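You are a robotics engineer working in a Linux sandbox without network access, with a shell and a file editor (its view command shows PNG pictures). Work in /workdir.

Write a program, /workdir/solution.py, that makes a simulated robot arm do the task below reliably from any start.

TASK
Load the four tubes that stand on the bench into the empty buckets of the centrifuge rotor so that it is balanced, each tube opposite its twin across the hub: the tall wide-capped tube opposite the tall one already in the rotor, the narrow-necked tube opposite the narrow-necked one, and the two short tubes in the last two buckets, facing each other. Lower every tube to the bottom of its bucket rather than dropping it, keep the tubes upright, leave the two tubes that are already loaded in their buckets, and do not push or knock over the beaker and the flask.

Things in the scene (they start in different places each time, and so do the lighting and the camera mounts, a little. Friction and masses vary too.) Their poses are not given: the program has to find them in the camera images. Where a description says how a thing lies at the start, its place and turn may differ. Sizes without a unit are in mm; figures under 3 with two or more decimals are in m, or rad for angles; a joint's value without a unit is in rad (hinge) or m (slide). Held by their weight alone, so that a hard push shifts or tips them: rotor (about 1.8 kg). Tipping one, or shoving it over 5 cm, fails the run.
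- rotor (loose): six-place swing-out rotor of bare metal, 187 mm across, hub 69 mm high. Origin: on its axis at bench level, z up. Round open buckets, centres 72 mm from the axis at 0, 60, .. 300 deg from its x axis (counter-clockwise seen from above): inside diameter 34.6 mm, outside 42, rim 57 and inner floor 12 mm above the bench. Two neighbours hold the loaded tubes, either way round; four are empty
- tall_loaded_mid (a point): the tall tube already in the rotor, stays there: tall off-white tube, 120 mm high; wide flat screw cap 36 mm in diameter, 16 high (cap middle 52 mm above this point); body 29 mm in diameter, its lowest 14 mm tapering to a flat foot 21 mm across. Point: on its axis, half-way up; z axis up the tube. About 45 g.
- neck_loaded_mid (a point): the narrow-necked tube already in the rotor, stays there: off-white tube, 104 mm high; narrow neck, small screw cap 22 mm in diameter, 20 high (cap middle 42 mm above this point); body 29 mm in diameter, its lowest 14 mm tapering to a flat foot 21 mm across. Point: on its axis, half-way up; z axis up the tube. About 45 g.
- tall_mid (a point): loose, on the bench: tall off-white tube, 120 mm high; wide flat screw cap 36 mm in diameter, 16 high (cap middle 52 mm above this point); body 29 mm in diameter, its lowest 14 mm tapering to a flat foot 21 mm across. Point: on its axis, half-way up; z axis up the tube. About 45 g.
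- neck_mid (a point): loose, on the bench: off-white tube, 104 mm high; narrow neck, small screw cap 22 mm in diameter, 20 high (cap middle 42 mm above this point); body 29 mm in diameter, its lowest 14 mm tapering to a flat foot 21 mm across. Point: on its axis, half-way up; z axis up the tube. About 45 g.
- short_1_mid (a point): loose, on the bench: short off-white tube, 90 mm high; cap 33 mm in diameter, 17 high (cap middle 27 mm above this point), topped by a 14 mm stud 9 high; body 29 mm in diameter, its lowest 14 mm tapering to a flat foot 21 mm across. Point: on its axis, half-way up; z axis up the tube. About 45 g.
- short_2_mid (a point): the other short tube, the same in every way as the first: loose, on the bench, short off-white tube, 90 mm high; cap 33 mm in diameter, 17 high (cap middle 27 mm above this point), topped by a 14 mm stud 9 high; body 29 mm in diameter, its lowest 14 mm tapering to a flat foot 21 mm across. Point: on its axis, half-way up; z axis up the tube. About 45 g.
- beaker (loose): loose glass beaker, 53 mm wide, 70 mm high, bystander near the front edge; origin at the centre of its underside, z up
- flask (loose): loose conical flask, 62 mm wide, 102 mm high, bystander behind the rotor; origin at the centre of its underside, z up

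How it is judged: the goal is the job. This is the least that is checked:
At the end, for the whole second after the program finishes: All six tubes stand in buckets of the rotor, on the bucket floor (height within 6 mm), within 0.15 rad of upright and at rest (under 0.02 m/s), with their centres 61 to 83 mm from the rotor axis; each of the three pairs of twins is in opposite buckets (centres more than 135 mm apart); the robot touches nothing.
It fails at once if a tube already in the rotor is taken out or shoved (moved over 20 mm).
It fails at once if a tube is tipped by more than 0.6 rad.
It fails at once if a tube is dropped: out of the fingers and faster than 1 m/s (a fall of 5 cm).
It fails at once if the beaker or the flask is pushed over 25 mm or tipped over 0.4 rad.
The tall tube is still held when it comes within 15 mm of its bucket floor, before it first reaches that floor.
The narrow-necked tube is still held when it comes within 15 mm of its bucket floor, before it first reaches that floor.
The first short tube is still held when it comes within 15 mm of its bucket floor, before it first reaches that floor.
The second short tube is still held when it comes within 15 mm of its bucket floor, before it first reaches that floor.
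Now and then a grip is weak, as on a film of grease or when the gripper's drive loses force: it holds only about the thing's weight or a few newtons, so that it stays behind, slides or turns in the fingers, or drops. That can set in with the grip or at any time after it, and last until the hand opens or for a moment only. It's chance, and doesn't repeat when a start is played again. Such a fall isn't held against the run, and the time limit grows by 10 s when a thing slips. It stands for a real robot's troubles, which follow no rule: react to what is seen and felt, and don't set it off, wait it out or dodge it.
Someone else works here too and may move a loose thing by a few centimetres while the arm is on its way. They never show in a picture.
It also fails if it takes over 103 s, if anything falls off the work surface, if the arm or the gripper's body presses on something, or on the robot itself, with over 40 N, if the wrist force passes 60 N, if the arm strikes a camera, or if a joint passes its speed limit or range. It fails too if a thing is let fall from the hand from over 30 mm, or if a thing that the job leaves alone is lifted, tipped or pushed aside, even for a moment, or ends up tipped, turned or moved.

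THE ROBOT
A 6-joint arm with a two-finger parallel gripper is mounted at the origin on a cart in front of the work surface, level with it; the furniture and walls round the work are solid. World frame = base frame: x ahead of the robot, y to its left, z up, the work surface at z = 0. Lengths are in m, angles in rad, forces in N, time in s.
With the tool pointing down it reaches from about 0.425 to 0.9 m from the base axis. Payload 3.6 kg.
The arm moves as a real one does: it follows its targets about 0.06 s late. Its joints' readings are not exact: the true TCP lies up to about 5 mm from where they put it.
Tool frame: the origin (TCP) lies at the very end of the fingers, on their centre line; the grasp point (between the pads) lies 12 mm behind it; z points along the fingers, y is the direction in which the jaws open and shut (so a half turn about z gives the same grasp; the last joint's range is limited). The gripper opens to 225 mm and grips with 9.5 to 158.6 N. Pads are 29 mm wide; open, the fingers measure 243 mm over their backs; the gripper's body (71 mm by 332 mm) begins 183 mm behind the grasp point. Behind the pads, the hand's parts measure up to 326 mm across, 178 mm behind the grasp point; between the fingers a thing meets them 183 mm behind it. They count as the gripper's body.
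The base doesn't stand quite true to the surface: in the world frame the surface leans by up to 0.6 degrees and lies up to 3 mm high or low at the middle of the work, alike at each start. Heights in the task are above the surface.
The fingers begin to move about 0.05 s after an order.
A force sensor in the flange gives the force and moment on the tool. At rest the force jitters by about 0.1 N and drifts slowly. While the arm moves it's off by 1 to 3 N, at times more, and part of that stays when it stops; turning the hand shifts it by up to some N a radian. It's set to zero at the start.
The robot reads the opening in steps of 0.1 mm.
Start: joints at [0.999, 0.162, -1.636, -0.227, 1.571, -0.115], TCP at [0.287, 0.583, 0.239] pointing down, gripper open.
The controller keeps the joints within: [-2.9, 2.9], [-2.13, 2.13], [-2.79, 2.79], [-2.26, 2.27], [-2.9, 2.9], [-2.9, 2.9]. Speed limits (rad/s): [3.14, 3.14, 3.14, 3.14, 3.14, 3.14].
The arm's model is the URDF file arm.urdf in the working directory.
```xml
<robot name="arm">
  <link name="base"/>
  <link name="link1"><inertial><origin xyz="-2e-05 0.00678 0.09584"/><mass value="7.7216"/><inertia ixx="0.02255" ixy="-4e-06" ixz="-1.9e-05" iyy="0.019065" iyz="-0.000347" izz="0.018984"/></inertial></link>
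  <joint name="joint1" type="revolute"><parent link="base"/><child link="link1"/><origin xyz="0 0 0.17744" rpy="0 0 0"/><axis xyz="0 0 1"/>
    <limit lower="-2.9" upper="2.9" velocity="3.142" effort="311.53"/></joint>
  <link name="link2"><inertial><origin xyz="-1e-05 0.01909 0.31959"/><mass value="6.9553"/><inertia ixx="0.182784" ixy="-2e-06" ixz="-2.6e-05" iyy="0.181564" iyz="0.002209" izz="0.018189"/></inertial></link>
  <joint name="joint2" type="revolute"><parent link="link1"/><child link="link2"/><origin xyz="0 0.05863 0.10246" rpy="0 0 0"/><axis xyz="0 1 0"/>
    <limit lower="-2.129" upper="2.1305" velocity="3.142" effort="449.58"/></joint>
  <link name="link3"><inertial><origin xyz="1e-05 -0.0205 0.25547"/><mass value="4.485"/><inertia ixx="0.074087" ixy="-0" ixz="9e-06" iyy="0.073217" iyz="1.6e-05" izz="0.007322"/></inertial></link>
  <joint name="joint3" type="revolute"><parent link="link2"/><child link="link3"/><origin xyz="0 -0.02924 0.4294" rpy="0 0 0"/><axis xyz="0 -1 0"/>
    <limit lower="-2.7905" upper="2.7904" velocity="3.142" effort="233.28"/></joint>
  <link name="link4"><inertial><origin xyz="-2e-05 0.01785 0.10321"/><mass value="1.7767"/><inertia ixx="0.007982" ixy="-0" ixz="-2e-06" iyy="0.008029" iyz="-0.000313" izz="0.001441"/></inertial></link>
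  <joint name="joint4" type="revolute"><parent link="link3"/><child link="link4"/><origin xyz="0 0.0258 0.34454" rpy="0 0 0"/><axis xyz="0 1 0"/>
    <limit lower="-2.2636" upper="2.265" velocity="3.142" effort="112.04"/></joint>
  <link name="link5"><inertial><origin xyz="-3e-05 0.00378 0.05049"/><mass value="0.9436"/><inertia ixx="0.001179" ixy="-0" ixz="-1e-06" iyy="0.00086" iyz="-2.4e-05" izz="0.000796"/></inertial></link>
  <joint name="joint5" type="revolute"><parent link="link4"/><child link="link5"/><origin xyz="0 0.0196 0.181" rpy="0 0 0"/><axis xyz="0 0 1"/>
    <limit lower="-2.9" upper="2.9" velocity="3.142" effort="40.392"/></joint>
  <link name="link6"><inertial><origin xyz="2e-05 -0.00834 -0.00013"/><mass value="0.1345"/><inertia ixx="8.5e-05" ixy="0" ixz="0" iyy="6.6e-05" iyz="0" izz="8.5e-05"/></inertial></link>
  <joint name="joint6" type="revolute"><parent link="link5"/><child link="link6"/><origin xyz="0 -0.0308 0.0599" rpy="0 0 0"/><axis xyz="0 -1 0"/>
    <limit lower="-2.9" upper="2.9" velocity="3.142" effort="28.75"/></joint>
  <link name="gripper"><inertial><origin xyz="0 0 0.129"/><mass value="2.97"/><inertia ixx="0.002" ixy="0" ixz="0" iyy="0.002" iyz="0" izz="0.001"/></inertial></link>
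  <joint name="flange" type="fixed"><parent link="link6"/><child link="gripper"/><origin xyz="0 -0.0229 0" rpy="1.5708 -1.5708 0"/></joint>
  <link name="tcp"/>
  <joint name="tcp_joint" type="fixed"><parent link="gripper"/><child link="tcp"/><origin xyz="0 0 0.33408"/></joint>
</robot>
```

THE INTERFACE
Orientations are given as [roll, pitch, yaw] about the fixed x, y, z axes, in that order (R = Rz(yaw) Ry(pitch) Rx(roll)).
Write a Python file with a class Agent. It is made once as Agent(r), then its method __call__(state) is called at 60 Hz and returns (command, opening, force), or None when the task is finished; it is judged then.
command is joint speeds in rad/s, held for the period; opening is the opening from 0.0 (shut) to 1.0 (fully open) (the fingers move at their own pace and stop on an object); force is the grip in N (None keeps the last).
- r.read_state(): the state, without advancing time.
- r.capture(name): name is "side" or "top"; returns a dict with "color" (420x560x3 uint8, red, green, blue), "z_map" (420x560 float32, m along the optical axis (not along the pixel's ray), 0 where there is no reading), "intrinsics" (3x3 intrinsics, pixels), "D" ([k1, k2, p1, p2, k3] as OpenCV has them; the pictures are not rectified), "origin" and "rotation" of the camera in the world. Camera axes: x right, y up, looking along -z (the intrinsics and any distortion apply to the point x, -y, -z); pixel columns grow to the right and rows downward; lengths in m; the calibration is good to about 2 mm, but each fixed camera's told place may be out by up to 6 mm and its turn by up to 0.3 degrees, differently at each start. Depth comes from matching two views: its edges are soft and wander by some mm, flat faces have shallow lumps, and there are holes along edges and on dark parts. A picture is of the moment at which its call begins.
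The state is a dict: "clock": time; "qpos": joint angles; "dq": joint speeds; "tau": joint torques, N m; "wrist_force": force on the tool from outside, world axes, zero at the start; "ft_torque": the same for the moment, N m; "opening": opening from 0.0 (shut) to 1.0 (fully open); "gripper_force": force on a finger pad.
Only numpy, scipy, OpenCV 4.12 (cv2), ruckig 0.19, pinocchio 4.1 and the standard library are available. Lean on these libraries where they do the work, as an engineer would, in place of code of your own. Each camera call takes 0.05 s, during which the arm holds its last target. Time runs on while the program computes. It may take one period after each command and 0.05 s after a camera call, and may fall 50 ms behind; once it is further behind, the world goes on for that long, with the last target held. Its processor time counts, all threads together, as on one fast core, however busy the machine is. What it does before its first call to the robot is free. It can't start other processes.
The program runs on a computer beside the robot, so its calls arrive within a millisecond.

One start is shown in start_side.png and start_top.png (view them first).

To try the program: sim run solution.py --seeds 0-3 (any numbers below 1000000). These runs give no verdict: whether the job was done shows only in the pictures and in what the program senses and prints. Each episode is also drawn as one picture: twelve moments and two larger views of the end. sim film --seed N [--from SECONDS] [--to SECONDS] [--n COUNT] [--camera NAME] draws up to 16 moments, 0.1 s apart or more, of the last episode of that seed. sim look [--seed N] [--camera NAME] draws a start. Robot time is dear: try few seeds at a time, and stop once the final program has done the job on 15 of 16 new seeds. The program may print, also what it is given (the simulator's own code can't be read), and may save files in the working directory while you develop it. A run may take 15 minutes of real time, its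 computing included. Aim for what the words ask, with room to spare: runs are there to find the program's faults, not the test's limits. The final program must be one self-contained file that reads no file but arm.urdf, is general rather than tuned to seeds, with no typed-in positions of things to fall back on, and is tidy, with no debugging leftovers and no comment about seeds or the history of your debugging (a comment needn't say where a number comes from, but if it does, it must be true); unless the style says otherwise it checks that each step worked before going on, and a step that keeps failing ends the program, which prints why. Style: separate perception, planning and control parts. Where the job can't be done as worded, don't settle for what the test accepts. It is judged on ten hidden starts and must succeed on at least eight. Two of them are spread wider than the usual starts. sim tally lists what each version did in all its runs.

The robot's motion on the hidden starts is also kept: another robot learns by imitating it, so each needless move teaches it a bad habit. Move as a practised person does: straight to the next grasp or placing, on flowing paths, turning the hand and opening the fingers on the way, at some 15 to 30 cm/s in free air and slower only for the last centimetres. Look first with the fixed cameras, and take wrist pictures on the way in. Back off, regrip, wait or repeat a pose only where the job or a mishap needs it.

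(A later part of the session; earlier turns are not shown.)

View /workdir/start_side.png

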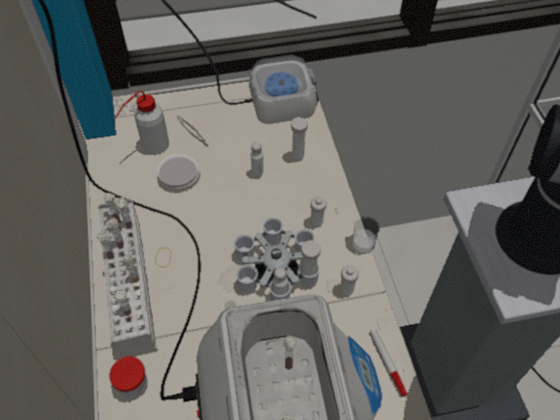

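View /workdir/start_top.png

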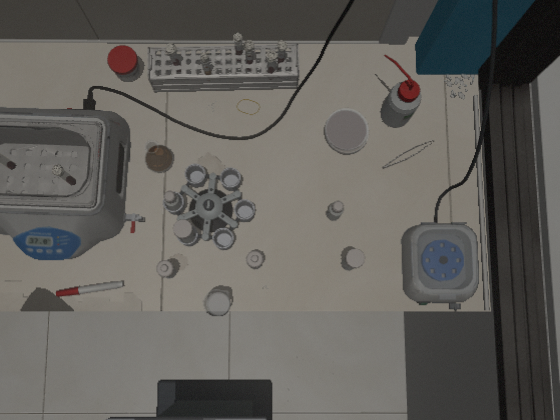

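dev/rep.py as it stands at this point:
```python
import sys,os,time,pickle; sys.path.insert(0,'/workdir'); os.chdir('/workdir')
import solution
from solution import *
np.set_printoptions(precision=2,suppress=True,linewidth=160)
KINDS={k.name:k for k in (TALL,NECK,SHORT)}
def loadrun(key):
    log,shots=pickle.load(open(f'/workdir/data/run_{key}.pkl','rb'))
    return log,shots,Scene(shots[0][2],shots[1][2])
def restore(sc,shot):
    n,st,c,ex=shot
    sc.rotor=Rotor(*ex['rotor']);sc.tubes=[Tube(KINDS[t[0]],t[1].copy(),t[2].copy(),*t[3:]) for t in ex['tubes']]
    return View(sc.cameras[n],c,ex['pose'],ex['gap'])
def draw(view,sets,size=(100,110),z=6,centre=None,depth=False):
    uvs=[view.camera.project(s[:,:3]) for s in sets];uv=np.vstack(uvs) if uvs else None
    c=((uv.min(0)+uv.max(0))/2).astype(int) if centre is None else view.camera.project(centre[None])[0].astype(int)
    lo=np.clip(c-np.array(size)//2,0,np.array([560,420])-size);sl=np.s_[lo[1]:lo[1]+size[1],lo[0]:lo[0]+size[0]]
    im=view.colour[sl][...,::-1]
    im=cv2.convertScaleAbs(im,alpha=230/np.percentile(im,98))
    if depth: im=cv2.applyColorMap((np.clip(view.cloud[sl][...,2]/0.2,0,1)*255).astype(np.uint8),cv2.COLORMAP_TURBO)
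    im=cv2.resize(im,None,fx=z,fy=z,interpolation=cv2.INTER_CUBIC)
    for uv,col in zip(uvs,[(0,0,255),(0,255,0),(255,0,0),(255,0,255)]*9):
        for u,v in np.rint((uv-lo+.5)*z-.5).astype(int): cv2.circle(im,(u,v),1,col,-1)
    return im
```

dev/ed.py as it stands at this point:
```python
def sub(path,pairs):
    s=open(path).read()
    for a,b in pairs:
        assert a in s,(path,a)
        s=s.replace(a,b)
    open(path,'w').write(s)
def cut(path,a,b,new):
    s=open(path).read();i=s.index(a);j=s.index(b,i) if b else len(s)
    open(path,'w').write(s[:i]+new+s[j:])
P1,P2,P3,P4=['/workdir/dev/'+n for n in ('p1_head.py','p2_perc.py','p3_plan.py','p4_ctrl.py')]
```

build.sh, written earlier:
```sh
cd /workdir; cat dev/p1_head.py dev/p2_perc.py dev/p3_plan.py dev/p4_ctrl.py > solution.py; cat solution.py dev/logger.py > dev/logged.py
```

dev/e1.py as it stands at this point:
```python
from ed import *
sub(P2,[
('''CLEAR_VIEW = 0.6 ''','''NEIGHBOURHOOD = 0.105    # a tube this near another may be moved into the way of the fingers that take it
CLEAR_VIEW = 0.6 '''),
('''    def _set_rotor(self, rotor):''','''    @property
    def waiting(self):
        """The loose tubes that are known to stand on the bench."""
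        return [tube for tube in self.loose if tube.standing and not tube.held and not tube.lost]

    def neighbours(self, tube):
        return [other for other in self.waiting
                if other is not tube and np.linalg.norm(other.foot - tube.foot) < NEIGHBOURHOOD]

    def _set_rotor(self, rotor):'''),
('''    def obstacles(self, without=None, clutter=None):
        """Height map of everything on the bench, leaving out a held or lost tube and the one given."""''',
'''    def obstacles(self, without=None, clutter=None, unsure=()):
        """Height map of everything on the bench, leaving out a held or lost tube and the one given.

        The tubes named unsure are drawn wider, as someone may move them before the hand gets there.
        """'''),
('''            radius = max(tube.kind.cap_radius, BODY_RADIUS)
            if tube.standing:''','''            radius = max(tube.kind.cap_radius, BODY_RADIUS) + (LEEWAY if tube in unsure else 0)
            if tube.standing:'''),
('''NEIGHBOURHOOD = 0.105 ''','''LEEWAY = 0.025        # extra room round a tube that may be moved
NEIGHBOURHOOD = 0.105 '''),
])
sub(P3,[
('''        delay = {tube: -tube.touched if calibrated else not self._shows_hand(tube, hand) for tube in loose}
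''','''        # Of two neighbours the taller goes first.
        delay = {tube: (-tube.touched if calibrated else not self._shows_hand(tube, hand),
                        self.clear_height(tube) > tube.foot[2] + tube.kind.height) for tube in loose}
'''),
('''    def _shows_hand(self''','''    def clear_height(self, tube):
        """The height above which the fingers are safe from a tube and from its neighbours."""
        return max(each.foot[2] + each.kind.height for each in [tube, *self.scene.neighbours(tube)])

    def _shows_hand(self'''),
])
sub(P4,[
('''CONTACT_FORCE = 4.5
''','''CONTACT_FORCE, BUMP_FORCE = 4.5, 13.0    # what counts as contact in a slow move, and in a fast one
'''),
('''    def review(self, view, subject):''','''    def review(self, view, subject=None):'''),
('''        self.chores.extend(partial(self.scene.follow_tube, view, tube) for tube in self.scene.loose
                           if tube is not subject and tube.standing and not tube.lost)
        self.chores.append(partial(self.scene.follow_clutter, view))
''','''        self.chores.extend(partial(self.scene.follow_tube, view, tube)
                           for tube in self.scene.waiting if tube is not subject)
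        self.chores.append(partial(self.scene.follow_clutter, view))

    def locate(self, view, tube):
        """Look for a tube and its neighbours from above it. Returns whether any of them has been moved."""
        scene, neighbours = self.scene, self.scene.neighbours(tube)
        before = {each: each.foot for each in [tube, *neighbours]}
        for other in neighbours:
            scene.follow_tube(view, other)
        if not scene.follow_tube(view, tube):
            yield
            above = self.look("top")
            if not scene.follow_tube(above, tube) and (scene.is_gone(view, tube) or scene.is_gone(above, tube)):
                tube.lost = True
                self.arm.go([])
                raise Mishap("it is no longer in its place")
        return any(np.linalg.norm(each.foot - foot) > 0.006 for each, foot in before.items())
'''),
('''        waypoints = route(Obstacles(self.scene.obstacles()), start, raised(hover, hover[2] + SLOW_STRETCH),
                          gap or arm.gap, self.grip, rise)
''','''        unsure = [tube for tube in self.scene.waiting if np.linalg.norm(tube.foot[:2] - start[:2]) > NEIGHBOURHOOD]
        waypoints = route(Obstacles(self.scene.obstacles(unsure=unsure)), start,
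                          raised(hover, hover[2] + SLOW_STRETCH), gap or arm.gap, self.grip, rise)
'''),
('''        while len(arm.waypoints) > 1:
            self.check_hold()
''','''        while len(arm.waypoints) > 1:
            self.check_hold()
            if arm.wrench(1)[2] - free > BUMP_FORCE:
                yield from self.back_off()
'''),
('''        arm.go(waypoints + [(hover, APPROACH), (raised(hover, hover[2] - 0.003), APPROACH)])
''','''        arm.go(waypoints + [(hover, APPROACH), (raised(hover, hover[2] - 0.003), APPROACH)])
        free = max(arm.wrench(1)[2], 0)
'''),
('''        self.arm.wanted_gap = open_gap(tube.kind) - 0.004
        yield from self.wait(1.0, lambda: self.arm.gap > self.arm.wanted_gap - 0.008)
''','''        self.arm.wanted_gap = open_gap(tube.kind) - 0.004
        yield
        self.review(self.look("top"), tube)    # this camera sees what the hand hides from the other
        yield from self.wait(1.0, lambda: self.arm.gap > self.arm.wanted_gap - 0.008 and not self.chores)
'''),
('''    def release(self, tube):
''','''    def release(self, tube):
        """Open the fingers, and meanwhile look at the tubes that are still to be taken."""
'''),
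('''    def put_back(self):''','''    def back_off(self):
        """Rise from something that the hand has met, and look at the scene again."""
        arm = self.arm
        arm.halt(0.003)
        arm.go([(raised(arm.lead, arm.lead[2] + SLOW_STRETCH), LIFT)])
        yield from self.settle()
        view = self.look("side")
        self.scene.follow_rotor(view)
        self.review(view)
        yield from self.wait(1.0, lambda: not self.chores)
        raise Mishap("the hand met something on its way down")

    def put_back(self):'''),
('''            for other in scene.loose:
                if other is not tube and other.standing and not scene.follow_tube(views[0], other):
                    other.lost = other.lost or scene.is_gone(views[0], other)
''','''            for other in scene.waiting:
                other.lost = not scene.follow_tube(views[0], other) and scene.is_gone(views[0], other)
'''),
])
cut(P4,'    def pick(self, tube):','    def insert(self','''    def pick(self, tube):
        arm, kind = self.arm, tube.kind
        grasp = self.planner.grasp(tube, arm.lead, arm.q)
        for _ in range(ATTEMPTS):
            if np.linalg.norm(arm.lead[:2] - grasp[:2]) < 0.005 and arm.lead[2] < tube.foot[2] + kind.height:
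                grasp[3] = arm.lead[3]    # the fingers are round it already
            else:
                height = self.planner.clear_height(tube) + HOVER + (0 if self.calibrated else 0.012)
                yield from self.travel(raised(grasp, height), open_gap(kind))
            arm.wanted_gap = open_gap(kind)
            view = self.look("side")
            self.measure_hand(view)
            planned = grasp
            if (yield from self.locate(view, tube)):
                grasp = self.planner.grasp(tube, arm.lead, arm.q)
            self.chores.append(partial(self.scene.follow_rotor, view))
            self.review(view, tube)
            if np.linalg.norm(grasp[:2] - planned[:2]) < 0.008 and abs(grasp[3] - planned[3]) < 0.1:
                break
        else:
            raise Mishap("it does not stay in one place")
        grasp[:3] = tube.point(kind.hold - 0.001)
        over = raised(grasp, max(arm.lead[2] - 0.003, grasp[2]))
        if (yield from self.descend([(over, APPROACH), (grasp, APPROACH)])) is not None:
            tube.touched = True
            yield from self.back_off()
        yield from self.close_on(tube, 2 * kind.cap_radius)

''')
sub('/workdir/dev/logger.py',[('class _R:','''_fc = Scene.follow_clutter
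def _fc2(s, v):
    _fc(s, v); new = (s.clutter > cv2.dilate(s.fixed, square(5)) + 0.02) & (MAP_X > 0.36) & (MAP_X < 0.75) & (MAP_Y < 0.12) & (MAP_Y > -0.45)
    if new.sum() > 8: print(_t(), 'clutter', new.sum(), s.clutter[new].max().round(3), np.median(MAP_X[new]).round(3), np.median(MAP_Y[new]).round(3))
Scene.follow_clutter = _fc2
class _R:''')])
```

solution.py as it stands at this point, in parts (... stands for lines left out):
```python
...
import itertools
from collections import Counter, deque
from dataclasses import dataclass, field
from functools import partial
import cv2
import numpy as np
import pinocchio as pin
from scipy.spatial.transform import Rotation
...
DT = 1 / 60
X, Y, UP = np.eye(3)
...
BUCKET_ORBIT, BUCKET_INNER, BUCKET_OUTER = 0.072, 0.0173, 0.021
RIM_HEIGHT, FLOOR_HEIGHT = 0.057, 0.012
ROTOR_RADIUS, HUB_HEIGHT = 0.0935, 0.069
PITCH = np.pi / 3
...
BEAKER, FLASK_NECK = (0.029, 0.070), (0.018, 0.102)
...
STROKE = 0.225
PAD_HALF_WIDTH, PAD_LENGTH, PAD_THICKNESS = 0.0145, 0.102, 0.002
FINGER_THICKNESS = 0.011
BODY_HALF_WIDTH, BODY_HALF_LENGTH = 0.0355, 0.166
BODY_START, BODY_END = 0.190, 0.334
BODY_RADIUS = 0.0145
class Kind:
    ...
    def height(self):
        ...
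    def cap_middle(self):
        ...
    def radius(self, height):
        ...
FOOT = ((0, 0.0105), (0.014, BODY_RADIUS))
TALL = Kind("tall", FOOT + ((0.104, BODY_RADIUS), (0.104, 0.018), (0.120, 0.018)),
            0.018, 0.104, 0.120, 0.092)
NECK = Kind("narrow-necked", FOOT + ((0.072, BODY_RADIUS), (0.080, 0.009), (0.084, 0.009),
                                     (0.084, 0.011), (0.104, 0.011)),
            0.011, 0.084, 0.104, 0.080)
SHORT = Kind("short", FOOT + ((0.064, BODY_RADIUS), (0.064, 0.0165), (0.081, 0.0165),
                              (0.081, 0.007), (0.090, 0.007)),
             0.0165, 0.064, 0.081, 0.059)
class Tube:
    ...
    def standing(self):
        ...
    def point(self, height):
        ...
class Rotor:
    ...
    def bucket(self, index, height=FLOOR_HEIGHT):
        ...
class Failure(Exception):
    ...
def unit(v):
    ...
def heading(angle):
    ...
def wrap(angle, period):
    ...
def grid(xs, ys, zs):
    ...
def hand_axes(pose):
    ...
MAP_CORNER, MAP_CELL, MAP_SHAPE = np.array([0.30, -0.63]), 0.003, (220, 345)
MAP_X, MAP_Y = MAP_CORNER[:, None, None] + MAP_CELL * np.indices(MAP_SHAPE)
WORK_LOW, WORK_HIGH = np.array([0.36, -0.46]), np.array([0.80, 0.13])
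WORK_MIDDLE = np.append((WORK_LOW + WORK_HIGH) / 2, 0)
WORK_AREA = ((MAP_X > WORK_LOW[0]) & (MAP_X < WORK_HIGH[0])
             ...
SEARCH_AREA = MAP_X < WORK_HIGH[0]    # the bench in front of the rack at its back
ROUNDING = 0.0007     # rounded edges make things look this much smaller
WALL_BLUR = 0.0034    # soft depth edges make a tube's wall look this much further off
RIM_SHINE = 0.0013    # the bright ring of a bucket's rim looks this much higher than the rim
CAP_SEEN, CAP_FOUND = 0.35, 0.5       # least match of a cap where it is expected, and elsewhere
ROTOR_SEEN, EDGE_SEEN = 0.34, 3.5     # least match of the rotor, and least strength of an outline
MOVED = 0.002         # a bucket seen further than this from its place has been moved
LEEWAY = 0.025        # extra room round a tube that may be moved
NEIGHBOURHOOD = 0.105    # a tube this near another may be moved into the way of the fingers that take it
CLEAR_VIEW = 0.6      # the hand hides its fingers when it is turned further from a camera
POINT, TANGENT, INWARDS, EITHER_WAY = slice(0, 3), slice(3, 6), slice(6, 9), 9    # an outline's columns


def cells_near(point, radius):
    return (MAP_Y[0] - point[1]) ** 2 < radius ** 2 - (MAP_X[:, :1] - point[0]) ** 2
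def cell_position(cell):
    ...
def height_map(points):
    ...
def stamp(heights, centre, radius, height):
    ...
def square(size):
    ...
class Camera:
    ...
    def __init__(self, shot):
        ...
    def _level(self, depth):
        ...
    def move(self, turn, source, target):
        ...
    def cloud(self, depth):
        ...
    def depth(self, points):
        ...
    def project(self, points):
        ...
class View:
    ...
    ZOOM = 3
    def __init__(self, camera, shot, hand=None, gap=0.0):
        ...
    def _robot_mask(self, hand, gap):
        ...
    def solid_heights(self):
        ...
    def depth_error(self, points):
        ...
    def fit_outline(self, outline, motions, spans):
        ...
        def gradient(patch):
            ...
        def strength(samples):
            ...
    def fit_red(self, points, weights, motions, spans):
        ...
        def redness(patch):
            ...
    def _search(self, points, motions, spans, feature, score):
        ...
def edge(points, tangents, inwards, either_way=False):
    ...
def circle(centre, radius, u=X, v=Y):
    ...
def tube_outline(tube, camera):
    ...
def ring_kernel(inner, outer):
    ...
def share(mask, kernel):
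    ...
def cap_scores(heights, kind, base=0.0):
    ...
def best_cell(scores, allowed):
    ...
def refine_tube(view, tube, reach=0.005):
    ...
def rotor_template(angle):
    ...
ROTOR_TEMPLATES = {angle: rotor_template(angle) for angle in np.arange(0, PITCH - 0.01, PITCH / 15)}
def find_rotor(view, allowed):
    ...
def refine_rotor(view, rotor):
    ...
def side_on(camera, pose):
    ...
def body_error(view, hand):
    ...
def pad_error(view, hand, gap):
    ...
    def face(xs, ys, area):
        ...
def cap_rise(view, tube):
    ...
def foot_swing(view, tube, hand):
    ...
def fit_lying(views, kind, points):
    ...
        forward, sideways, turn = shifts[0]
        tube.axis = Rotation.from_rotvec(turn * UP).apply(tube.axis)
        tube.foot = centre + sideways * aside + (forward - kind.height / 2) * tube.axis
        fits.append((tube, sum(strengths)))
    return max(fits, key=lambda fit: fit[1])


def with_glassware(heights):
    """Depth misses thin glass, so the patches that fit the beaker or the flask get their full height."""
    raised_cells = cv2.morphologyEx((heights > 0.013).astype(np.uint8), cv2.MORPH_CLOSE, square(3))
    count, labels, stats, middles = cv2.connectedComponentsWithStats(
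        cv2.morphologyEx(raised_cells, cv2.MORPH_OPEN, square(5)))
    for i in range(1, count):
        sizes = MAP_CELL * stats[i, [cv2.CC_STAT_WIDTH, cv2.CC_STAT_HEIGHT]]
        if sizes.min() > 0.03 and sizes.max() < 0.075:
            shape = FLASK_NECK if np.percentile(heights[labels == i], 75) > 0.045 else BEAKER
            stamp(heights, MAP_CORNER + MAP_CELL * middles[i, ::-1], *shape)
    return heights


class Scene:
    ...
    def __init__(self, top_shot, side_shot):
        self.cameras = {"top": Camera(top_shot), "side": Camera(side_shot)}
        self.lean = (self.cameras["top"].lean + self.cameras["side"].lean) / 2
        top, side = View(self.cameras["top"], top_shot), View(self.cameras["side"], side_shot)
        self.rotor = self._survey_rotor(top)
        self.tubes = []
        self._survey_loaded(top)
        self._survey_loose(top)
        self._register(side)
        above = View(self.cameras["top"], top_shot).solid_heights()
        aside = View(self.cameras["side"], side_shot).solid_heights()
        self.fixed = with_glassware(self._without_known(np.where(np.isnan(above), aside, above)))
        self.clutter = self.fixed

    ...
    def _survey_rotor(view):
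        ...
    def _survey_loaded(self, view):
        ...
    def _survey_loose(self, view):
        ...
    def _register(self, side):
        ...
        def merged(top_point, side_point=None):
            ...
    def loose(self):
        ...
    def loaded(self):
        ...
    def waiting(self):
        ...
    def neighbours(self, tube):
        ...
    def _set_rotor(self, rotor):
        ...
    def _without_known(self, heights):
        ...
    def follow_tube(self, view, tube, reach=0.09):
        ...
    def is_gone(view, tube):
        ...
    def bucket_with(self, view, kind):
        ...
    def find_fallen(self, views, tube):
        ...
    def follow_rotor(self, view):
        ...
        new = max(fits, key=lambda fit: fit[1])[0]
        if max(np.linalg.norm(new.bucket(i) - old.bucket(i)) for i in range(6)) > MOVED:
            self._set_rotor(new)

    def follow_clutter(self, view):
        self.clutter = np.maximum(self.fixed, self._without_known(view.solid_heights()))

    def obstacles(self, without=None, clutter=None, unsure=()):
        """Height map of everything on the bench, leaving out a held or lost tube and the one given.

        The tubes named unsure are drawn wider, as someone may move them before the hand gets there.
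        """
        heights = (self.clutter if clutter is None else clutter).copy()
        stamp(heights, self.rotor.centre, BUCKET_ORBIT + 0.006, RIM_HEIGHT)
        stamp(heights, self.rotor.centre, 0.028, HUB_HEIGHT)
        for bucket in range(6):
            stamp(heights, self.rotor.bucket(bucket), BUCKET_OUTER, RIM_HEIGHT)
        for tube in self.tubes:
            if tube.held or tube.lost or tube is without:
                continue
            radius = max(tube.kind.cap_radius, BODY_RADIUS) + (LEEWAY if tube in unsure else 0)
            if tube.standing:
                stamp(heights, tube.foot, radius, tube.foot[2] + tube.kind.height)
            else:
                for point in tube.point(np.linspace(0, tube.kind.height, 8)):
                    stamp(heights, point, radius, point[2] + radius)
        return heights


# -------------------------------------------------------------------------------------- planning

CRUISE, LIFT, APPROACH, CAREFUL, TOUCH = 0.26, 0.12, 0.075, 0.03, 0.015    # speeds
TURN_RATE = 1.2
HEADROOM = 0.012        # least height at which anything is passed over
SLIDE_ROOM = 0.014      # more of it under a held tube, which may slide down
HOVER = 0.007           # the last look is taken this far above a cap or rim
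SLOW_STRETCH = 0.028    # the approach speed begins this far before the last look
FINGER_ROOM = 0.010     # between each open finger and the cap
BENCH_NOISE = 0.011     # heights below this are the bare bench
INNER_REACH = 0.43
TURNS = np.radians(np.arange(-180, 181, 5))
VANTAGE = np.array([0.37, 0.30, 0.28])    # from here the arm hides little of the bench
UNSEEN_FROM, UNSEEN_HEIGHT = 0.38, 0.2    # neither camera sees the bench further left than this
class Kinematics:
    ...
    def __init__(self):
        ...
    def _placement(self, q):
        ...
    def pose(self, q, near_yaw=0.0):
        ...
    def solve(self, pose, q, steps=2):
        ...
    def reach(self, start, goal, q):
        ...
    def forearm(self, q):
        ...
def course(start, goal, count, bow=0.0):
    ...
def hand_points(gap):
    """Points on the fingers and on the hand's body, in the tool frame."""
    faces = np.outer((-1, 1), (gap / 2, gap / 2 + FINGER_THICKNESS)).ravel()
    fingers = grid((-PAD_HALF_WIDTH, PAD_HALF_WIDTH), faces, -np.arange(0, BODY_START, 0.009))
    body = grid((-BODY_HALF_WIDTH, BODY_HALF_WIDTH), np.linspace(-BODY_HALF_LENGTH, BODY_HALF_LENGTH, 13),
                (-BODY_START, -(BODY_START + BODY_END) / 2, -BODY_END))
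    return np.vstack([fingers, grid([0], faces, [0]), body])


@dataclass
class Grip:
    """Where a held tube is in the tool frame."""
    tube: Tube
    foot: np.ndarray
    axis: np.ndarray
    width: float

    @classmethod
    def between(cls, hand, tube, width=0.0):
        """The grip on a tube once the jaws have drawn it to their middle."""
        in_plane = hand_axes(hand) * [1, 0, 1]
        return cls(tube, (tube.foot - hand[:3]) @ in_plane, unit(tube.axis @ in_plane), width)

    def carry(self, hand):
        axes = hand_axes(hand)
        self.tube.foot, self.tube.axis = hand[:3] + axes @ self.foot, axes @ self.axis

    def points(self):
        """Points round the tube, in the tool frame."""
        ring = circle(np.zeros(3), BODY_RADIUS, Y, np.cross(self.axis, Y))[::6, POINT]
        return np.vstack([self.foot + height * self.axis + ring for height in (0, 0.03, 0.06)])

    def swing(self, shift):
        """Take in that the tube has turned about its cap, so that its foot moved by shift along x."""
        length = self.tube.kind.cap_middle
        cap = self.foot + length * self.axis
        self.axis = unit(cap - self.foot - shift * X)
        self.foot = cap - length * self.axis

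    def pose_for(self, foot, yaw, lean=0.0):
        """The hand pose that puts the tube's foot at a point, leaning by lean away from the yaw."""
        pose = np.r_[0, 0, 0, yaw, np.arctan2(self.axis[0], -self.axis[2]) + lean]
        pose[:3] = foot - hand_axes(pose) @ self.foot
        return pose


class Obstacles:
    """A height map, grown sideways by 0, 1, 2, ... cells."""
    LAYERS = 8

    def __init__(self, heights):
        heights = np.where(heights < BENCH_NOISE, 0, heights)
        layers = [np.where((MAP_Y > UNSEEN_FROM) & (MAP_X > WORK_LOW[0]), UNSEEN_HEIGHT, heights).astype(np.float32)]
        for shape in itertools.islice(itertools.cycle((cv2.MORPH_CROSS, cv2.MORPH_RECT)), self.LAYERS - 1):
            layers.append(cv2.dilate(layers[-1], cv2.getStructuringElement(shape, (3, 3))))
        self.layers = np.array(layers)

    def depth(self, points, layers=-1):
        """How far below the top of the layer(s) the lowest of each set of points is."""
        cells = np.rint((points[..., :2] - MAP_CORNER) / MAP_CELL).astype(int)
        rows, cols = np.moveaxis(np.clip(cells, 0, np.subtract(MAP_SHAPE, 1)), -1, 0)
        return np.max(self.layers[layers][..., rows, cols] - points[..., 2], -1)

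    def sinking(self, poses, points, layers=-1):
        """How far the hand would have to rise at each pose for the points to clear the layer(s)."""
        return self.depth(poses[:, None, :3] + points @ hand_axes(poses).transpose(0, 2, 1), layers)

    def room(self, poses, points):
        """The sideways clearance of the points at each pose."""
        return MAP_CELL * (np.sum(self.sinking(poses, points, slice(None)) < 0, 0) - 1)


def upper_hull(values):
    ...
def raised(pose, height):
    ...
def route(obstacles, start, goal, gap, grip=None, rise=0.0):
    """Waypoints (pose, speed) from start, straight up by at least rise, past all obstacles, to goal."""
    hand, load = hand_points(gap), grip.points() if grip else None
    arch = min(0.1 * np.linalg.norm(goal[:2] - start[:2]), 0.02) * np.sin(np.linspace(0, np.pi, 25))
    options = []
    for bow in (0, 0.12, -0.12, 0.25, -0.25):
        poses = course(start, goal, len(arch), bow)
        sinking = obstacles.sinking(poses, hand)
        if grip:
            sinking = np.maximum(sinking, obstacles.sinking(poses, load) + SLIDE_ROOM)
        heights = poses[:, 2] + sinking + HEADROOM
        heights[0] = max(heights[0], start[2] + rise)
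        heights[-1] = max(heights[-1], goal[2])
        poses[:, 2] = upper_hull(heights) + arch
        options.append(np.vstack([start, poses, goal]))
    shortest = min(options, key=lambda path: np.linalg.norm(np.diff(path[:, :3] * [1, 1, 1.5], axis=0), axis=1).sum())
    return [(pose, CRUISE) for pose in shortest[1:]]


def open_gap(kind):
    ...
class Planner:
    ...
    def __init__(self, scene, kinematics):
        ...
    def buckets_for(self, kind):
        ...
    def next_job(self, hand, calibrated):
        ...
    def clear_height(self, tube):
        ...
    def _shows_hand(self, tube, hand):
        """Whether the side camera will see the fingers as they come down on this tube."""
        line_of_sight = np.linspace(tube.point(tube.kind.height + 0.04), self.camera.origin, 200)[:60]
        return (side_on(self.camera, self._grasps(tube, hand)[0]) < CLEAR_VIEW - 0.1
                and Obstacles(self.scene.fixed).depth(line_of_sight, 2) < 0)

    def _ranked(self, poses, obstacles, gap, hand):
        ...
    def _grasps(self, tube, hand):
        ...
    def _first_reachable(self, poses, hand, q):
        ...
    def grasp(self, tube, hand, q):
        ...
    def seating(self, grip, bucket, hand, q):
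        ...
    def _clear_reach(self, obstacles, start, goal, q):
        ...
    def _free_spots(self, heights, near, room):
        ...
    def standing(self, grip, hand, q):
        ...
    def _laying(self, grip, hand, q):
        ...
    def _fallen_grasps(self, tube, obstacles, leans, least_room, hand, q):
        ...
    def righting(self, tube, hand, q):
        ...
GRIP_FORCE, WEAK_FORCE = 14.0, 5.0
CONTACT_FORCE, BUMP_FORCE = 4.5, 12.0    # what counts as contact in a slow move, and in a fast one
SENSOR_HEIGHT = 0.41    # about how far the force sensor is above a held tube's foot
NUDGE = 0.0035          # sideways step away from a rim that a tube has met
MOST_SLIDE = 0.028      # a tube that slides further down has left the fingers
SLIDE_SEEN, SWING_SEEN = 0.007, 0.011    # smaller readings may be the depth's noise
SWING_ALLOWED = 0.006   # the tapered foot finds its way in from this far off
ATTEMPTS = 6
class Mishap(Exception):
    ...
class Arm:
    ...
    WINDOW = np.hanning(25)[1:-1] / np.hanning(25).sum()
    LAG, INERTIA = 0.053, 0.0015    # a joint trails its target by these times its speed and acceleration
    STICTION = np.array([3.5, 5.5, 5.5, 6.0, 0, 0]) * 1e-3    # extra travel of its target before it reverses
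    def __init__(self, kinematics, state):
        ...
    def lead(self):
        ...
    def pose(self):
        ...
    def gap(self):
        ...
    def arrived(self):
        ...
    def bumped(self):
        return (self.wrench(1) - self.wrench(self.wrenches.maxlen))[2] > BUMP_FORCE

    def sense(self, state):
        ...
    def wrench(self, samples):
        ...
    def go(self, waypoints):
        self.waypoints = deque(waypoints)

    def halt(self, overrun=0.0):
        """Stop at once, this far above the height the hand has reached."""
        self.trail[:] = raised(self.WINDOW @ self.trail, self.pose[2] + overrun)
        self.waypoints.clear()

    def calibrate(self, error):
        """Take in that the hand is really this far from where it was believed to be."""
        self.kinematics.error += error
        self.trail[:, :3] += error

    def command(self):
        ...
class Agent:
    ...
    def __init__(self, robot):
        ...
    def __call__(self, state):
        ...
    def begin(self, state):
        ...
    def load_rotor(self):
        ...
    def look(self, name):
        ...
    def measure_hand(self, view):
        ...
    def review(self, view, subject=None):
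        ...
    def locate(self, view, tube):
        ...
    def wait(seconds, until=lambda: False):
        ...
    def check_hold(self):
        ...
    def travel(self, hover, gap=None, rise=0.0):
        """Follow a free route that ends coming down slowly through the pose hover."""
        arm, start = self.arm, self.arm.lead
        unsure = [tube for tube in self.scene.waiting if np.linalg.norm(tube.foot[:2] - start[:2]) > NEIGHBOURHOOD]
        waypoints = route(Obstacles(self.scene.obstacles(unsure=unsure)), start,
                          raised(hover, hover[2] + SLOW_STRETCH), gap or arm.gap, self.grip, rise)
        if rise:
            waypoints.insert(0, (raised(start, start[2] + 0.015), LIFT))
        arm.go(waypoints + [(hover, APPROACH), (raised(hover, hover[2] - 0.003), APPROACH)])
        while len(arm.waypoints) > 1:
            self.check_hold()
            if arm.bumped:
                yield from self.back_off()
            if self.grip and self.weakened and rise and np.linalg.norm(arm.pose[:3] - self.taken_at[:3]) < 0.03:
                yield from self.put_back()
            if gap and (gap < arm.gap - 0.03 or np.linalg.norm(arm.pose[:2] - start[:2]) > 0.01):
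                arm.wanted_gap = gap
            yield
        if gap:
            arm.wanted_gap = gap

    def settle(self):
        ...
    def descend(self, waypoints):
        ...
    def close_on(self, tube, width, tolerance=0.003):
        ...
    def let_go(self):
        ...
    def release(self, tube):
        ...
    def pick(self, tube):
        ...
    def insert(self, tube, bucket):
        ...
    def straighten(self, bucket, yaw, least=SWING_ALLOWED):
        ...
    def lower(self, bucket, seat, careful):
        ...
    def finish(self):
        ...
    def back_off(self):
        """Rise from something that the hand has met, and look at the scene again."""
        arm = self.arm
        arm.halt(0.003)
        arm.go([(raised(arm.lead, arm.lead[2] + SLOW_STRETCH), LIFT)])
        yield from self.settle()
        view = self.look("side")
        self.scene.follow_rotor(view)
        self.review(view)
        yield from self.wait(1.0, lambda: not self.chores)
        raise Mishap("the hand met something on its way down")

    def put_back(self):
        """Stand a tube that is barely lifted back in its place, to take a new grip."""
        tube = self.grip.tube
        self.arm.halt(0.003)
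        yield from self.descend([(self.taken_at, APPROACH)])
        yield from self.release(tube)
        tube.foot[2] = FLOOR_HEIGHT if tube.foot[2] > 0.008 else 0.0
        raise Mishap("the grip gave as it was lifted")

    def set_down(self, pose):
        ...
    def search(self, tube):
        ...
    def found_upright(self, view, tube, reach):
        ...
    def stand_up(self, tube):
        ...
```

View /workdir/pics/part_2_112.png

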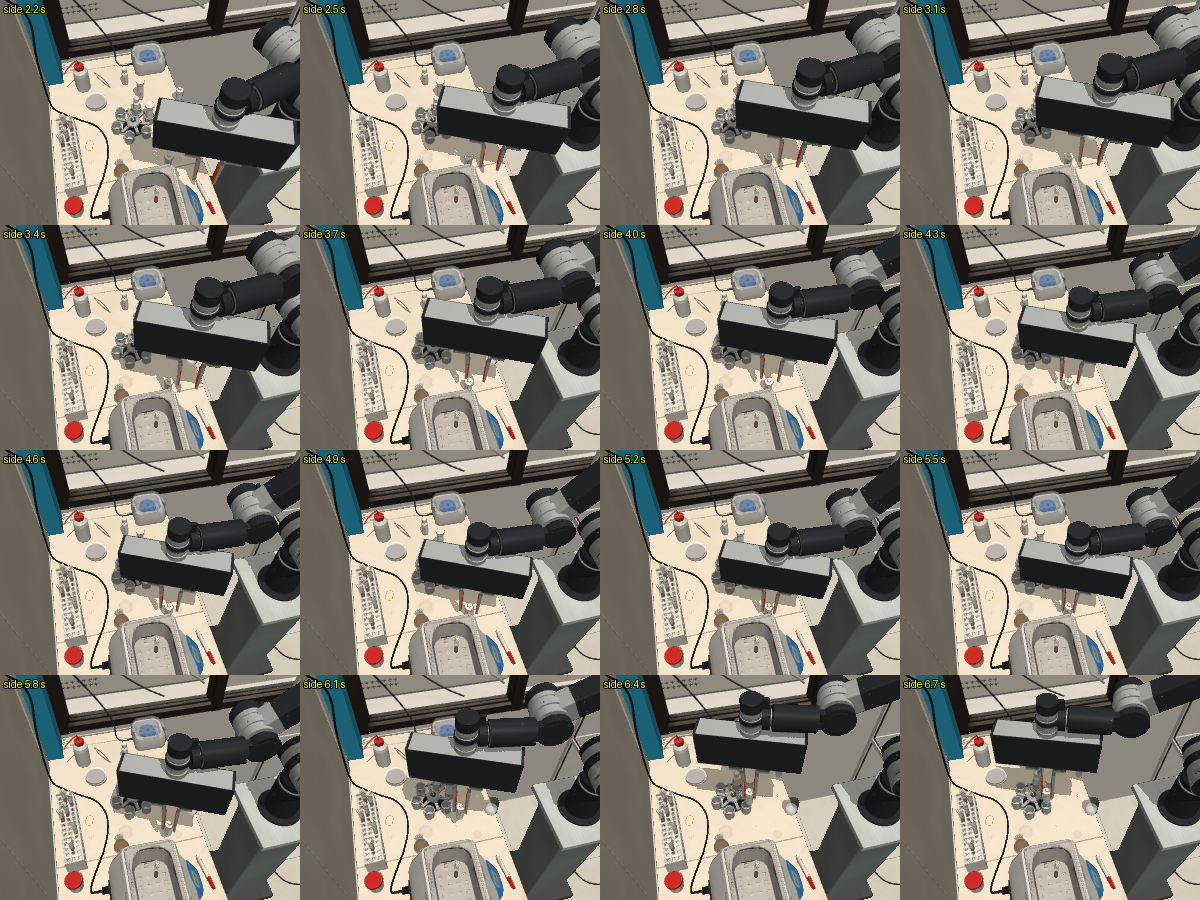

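```bash
cd /workdir && cp solution.py dev/v16.py && cat dev/logged.py > dev/exp.py && cat >> dev/exp.py <<'E'
_L = Agent
class Agent(_L):
    def __call__(s, st):
        if st['clock'] > 3.0: print(s._dump()); return None
        return super().__call__(st)
E
sim run dev/exp.py --seeds 112
```

```text
seed 112: ran (4.31 s, 0.26 s of it while the program computed)
  peaks (forces smoothed over 0.04 s; joint_speed as a share of its limit): {'wrist_N': 24.05, 'joint_speed': 0.17}
  printed:
    2.46 HIGH [-26.51  19.9   20.21] [0.47 0.14 0.18 1.11 0.  ] 298800
    2.48 HIGH [-17.49  12.6   11.37] [0.47 0.14 0.18 1.12 0.  ] 298800
    2.49 HIGH [-11.54  14.38 -17.13] [0.47 0.13 0.18 1.12 0.  ] 298800
    2.51 HIGH [-22.34   6.35  -4.77] [0.47 0.13 0.18 1.12 0.  ] 298800
    2.52 HIGH [-24.07  14.27  -7.71] [0.47 0.13 0.18 1.12 0.  ] 298800
    298800
seed 112 drawn, picture: /workdir/pics/film_51_112.png
1 run
```

```bash
cd /workdir/dev && cat > t17.py <<'E'
from rep import *
log,shots,sc=loadrun('298800')
for l in log:
    if 2.2<l[0]['clock']<2.56: print(round(l[0]['clock'],2),(l[1][:3]*1000).round(),l[1][3].round(2),round(l[0]['opening']*225),l[0]['wrist_force'],l[0]['ft_torque'])
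hit=[l for l in log if l[0]['clock']>2.45][0]
top=View(sc.cameras['top'],shots[0][2]);side=View(sc.cameras['side'],shots[1][2])
ims=[]
for h in (sc.fixed,top.heights,top.solid_heights(),side.heights,side.solid_heights()):
    im=cv2.applyColorMap((np.clip((np.nan_to_num(h))/0.24,0,1)*255).astype(np.uint8),cv2.COLORMAP_TURBO)
    im[np.isnan(h)]=255
    im=cv2.resize(im,None,fx=5,fy=5,interpolation=cv2.INTER_NEAREST)
    px=lambda p:tuple(np.rint(((p[:2]-MAP_CORNER)/MAP_CELL+.5)*5).astype(int)[::-1].tolist())
    for l in log[::2]: cv2.circle(im,px(l[1]),1,(0,0,0),-1)
    P=hand_points(hit[0]['opening']*STROKE);P=P[P[:,2]==0]@hand_axes(hit[1]).T+hit[1][:3]
    for p in P: cv2.circle(im,px(p),3,(255,0,255),-1)
    ims.append(im[:650,225*5:300*5][::-1,::-1])
cv2.imwrite('pics/a.png',np.hstack(ims))
m=(MAP_X>0.48)&(MAP_X<0.56)&(MAP_Y>0.09)&(MAP_Y<0.16)
print(sc.fixed[m].max(),np.nanmax(top.heights[m]),np.nanmax(side.heights[m]))
E
python3 t17.py
```

View /workdir/pics/a.png

```text
2.21 [444. 197. 197.] 1.11 53 [0.17 0.57 0.94] [ 0.04 -0.03  0.02]
2.23 [445. 193. 196.] 1.11 53 [-0.5  -0.27  1.72] [-0.   -0.    0.01]
2.24 [447. 189. 194.] 1.11 53 [-0.51 -0.59  0.97] [ 0.    0.04 -0.  ]
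2.26 [449. 185. 193.] 1.11 53 [-0.29 -0.58  0.69] [0.01 0.05 0.  ]
2.27 [450. 181. 192.] 1.11 53 [0.74 0.31 1.56] [0.02 0.   0.03]
2.29 [452. 178. 191.] 1.11 53 [ 1.62 -0.43  1.98] [-0.   -0.02  0.03]
2.31 [453. 174. 190.] 1.11 53 [-0.73 -0.86  2.12] [0.   0.01 0.  ]
2.33 [455. 170. 188.] 1.11 53 [0.07 0.23 1.74] [0.07 0.03 0.02]
2.34 [456. 166. 187.] 1.11 53 [-0.42 -0.31  2.21] [0.03 0.02 0.01]
2.36 [458. 162. 186.] 1.11 53 [-0.45 -0.29  1.6 ] [0.01 0.   0.  ]
2.38 [460. 158. 184.] 1.11 53 [-0.14 -0.78  1.51] [-0.02  0.   -0.  ]
2.39 [461. 154. 183.] 1.11 53 [ 1.17 -1.46  0.27] [0.   0.   0.02]
2.41 [463. 151. 182.] 1.11 53 [ 0.59 -1.31  0.66] [0.02 0.01 0.01]
2.42 [464. 147. 180.] 1.11 53 [ 0.61 -1.76  1.04] [ 0.01 -0.    0.02]
2.44 [466. 143. 179.] 1.11 53 [-0.26 -0.83  1.7 ] [ 0.02  0.01 -0.  ]
2.46 [467. 140. 177.] 1.11 52 [-26.51  19.9   20.21] [6.34 7.6  0.59]
2.48 [468. 137. 176.] 1.12 49 [-17.49  12.6   11.37] [4.78 5.56 0.51]
2.49 [469. 134. 175.] 1.12 47 [-11.54  14.38 -17.13] [5.62 5.66 0.65]
2.51 [469. 132. 175.] 1.12 47 [-22.34   6.35  -4.77] [4.63 7.1  0.69]
2.52 [469. 130. 175.] 1.12 47 [-24.07  14.27  -7.71] [5.51 7.68 0.64]
2.54 [469. 129. 176.] 1.11 48 [-6.65  1.63 -6.06] [ 0.12  1.13 -0.05]
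2.56 [471. 127. 177.] 1.11 50 [ 1.41 -1.6  -0.69] [-0.19 -0.25 -0.03]
0.22731121 0.22878478 0.22612038
```

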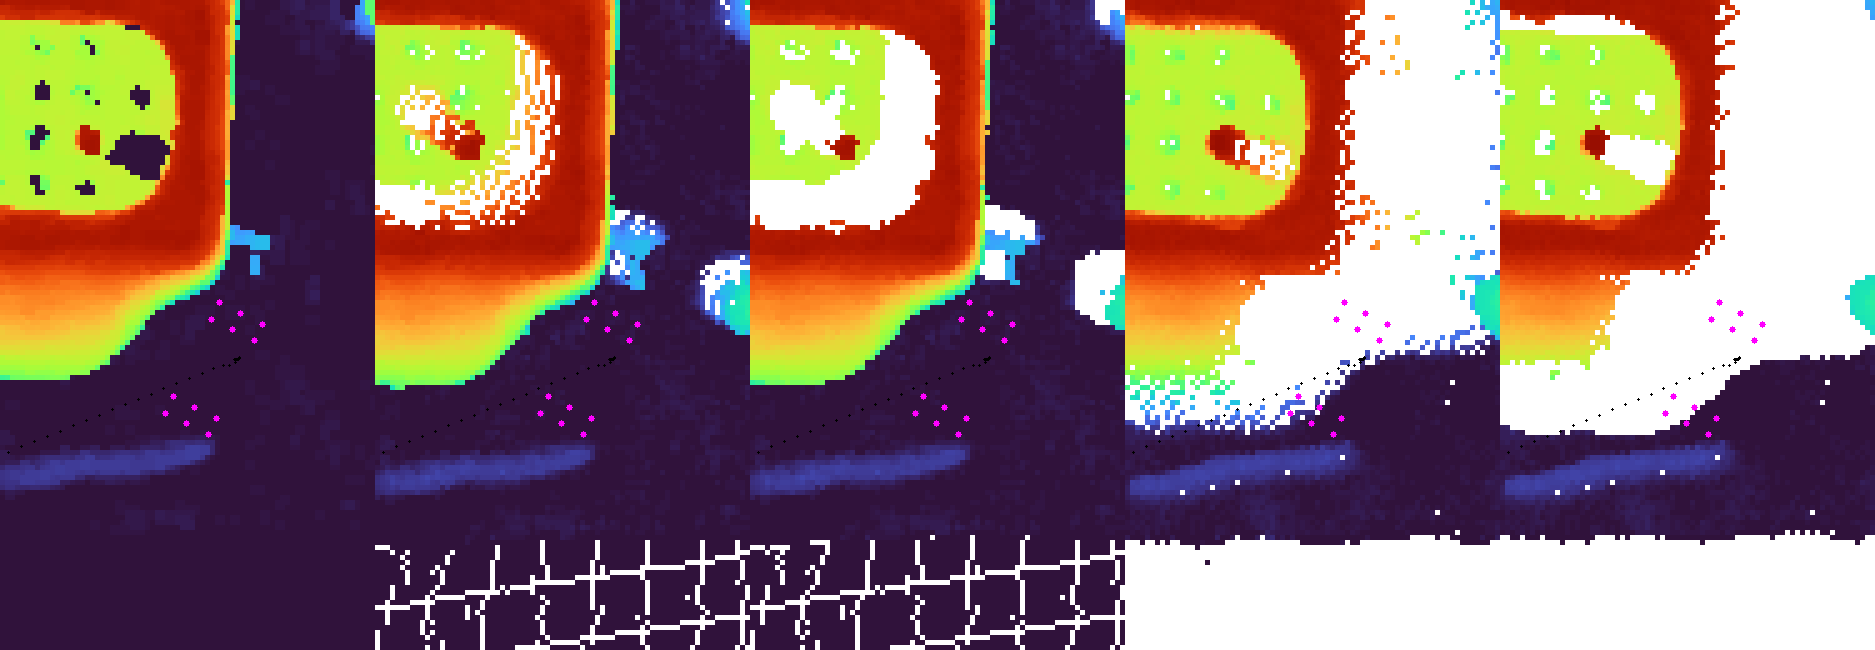

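```bash
cd /workdir/dev && cat > e6.py <<'E'
from ed import *
sub(P2,[
('''LEEWAY = 0.025        # extra room round a tube that may be moved
''',''),
('''    def obstacles(self, without=None, clutter=None, unsure=()):
        """Height map of everything on the bench, leaving out a held or lost tube and the one given.

        The tubes named unsure are drawn wider, as someone may move them before the hand gets there.
        """''','''    def obstacles(self, without=None, clutter=None):
        """Height map of everything on the bench, leaving out a held or lost tube and the one given."""'''),
(''' + (LEEWAY if tube in unsure else 0)''',''),
('''def with_glassware(heights):''','''def with_walls(heights):
    """Depth rounds off the edges and corners of tall things, so they get upright walls and square corners."""
    footprints = cv2.dilate((heights > 0.08).astype(np.uint8), square(5))
    return np.where(footprints, cv2.dilate(heights, square(17)), heights)


def with_glassware(heights):'''),
('''with_glassware(self._without_known(np.where(np.isnan(above), aside, above)))''','''with_glassware(with_walls(self._without_known(np.where(np.isnan(above), aside, above))))'''),
])
sub(P3,[
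('''SLIDE_ROOM = 0.014 ''','''BERTH, WIDE_BERTH = 0.021, 0.045    # least distance at which it is passed by: at a route's ends, and between
SLIDE_ROOM = 0.014 '''),
('''SLIDE_ROOM = 0.014      # more of it under a held tube''','''SLIDE_ROOM = 0.014      # extra headroom under a held tube'''),
('''    """A height map, grown sideways by 0, 1, 2, ... cells."""
    LAYERS = 8
''','''    """A height map, in layers that are grown sideways by 0, 1, 2, ... cells."""
'''),
('''cv2.MORPH_RECT)), self.LAYERS - 1):''','''cv2.MORPH_RECT)), growth):'''),
('''        for shape in itertools.islice(''','''        growth = round(WIDE_BERTH / MAP_CELL)
        for shape in itertools.islice('''),
('''    def depth(self, points, layers=-1):
        """How far below the top of the layer(s) the lowest of each set of points is."""''','''    def depth(self, points, berth=BERTH):
        """How far the lowest of each set of points is below the top of what stands within berth of it."""'''),
('''        return np.max(self.layers[layers][..., rows, cols] - points[..., 2], -1)''','''        return np.max(self.layers[np.rint(berth / MAP_CELL).astype(int), rows, cols] - points[..., 2], -1)'''),
('''    def sinking(self, poses, points, layers=-1):
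        """How far the hand would have to rise at each pose for the points to clear the layer(s)."""''','''    def sinking(self, poses, points, berth=BERTH):
        """How far the hand would have to rise at each pose for its points to clear everything."""'''),
('''.transpose(0, 2, 1), layers)''','''.transpose(0, 2, 1), berth)'''),
('''        return MAP_CELL * (np.sum(self.sinking(poses, points, slice(None)) < 0, 0) - 1)''','''        berths = np.arange(0, BERTH + MAP_CELL / 2, MAP_CELL)[:, None, None]
        return MAP_CELL * (np.sum(self.sinking(poses, points, berths) < 0, 0) - 1)'''),
('''        sinking = obstacles.sinking(poses, hand)
''','''        from_ends = np.linalg.norm(poses[:, None, :2] - poses[[0, -1], :2], axis=2).min(1, keepdims=True)
        berth = np.interp(from_ends, (0, 0.06), (BERTH, WIDE_BERTH))
        sinking = obstacles.sinking(poses, hand, berth)
'''),
('obstacles.sinking(poses, load) +','obstacles.sinking(poses, load, berth) +'),
('.depth(line_of_sight, 2)','.depth(line_of_sight, 0)'),
])
sub(P4,[
('''        unsure = [tube for tube in self.scene.waiting if np.linalg.norm(tube.foot[:2] - start[:2]) > NEIGHBOURHOOD]
        waypoints = route(Obstacles(self.scene.obstacles(unsure=unsure)), start,
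                          raised(hover, hover[2] + SLOW_STRETCH), gap or arm.gap, self.grip, rise)
''','''        waypoints = route(Obstacles(self.scene.obstacles()), start, raised(hover, hover[2] + SLOW_STRETCH),
                          gap or arm.gap, self.grip, rise)
'''),
('''        return (self.wrench(1) - self.wrench(self.wrenches.maxlen))[2] > BUMP_FORCE''',
'''        """Whether the force on the hand has suddenly grown."""
        now, lately = self.wrench(1)[:3], self.wrench(self.wrenches.maxlen)[:3]
        return min(np.linalg.norm(now), np.linalg.norm(now - lately)) > BUMP_FORCE'''),
('''    def calibrate(self, error):''','''    def recoil(self):
        """Stop at once, and draw back to just above where the hand is now."""
        self.trail[:] = raised(self.pose, self.pose[2] + 0.003)
        self.waypoints.clear()

    def calibrate(self, error):'''),
('''        arm.halt(0.003)
        arm.go([(raised(arm.lead, arm.lead[2] + SLOW''','''        arm.recoil()
        arm.go([(raised(arm.lead, arm.lead[2] + SLOW'''),
('the hand met something on its way down','the hand met something on its way'),
])
E
python3 e6.py && cd .. && sh dev/build.sh && awk 'length>120' solution.py; cd dev && cat > t18.py <<'E'
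from rep import *
import importlib.util,glob
sp=importlib.util.spec_from_file_location('v16','/workdir/dev/v16.py');old=importlib.util.module_from_spec(sp);sys.modules['v16']=old;sp.loader.exec_module(old)
from scipy.ndimage import distance_transform_edt
def plan(M,shots,q):
    sc=M.Scene(shots[0][2],shots[1][2]);K=M.Kinematics();K.lean=Rotation.from_rotvec(sc.lean).as_matrix();P=M.Planner(sc,K)
    hand=K.pose(q);L=0;cal=False;paths=[];views=[];tm=0
    while sc.loose:
        t0=time.process_time()
        t,b=P.next_job(hand,cal);g=P.grasp(t,hand,q);h=P.clear_height(t)+M.HOVER+M.SLOW_STRETCH+(0 if cal else .012);cal=True
        def ob(s): return M.Obstacles(sc.obstacles(unsure=[u for u in sc.waiting if np.linalg.norm(u.foot[:2]-s[:2])>.105]) if M is old else sc.obstacles())
        r=np.array([hand]+[p for p,_ in M.route(ob(hand),hand,M.raised(g,h),M.open_gap(t.kind))]+[g]);paths.append((r,M.open_gap(t.kind)));q=K.reach(hand,g,q)
        tm=max(tm,time.process_time()-t0)
        gr=M.Grip.between(g,t);t.held=True;s=P.seating(gr,b,g,q)
        r=np.array([g]+[p for p,_ in M.route(ob(g),g,M.raised(s,s[2]+.08),2*t.kind.cap_radius,gr,.06)]+[s]);paths.append((r,2*t.kind.cap_radius));q=K.reach(g,s,q)
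        views+=[side_on(P.camera,g),side_on(P.camera,s)]
        t.held=False;t.bucket=b;t.foot=sc.rotor.bucket(b);hand=s
    return paths,max(views),tm
for f in sorted(glob.glob('data/run_*.pkl')):
    log,shots=pickle.load(open(f,'rb'));q=np.array(log[0][0]['qpos'])
    raw=old.Scene(shots[0][2],shots[1][2]).fixed
    D=distance_transform_edt(~((raw>0.08)&(MAP_Y>0.11)&(MAP_X>0.45)&(MAP_X<0.8)))*MAP_CELL
    out=[]
    for M in (old,solution):
        paths,v,tm=plan(M,shots,q);L=sum(np.linalg.norm(np.diff(p[:,:3],axis=0),axis=1).sum() for p,_ in paths);cl=1
        for p,gap in paths:
            pts=(p[:,None,:3]+hand_points(gap)@hand_axes(p).transpose(0,2,1)).reshape(-1,3);pts=pts[pts[:,2]<0.232]
            c=np.clip(np.rint((pts[:,:2]-MAP_CORNER)/MAP_CELL).astype(int),0,np.subtract(MAP_SHAPE,1))
            cl=min(cl,(D[c[:,0],c[:,1]]+np.maximum(0.3-pts[:,0],0)).min())
        out.append(f'L {L:.2f} zmax {max(p[1:,2].max() for p,_ in paths[1:]):.3f} bath {cl*1000:3.0f} view {v:.2f} cpu {tm*1000:.0f}')
    F=np.array([l[0]['wrist_force'] for l in log]);Z=np.array([l[1][2] for l in log])
    b=[min(np.linalg.norm(F[i]),np.linalg.norm(F[i]-F[i-11:i+1].mean(0))) for i in range(12,len(F)) if Z[i]>0.12]
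    print(f[9:15],' | '.join(out),'bump',np.sort(b)[-3:])
E
python3 t18.py
```

```text
295538 L 3.14 zmax 0.248 bath  20 view 0.17 cpu 40 | L 3.18 zmax 0.258 bath  42 view 0.17 cpu 55 bump [5.94 6.01 6.2 ]
295781 L 3.50 zmax 0.253 bath  34 view 0.14 cpu 40 | L 3.55 zmax 0.270 bath  52 view 0.14 cpu 45 bump [ 7.65 10.89 16.63]
296710 L 3.62 zmax 0.234 bath  36 view 0.11 cpu 80 | L 3.64 zmax 0.235 bath  48 view 0.11 cpu 59 bump [5.45 5.7  6.33]
298800 L 3.42 zmax 0.242 bath   0 view 0.12 cpu 54 | L 3.77 zmax 0.301 bath  66 view 0.12 cpu 42 bump [20.11 23.4  35.39]
299301 L 3.15 zmax 0.254 bath   4 view 0.16 cpu 37 | L 3.24 zmax 0.237 bath  58 view 0.16 cpu 41 bump [5.24 5.5  7.8 ]
300370 L 3.50 zmax 0.242 bath  12 view 0.16 cpu 51 | L 3.61 zmax 0.258 bath  51 view 0.16 cpu 44 bump [5.81 6.03 6.39]
303561 L 3.08 zmax 0.236 bath  36 view 0.15 cpu 40 | L 3.11 zmax 0.236 bath  76 view 0.15 cpu 60 bump [5.61 5.71 7.24]
305443 L 3.13 zmax 0.254 bath  30 view 0.17 cpu 41 | L 3.21 zmax 0.254 bath  58 view 0.17 cpu 40 bump [6.78 6.84 6.89]
308392 L 3.19 zmax 0.242 bath  32 view 0.17 cpu 42 | L 3.26 zmax 0.258 bath  53 view 0.17 cpu 48 bump [5.87 6.21 6.88]
319182 L 2.81 zmax 0.220 bath   6 view 0.17 cpu 41 | L 2.87 zmax 0.236 bath  58 view 0.17 cpu 44 bump [6.07 6.12 6.44]
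319404 L 3.19 zmax 0.252 bath  21 view 0.16 cpu 40 | L 3.24 zmax 0.270 bath  52 view 0.16 cpu 87 bump [ 8.79  9.68 10.34]
319548 L 3.29 zmax 0.242 bath  41 view 0.14 cpu 71 | L 3.33 zmax 0.258 bath  55 view 0.14 cpu 61 bump [5.31 5.36 5.36]
320503 L 3.76 zmax 0.242 bath  12 view 0.15 cpu 100 | L 3.89 zmax 0.254 bath  43 view 0.15 cpu 75 bump [5.08 5.39 5.78]
321374 L 3.24 zmax 0.187 bath  13 view 0.13 cpu 73 | L 3.32 zmax 0.221 bath  39 view 0.13 cpu 79 bump [4.79 5.05 5.07]
```

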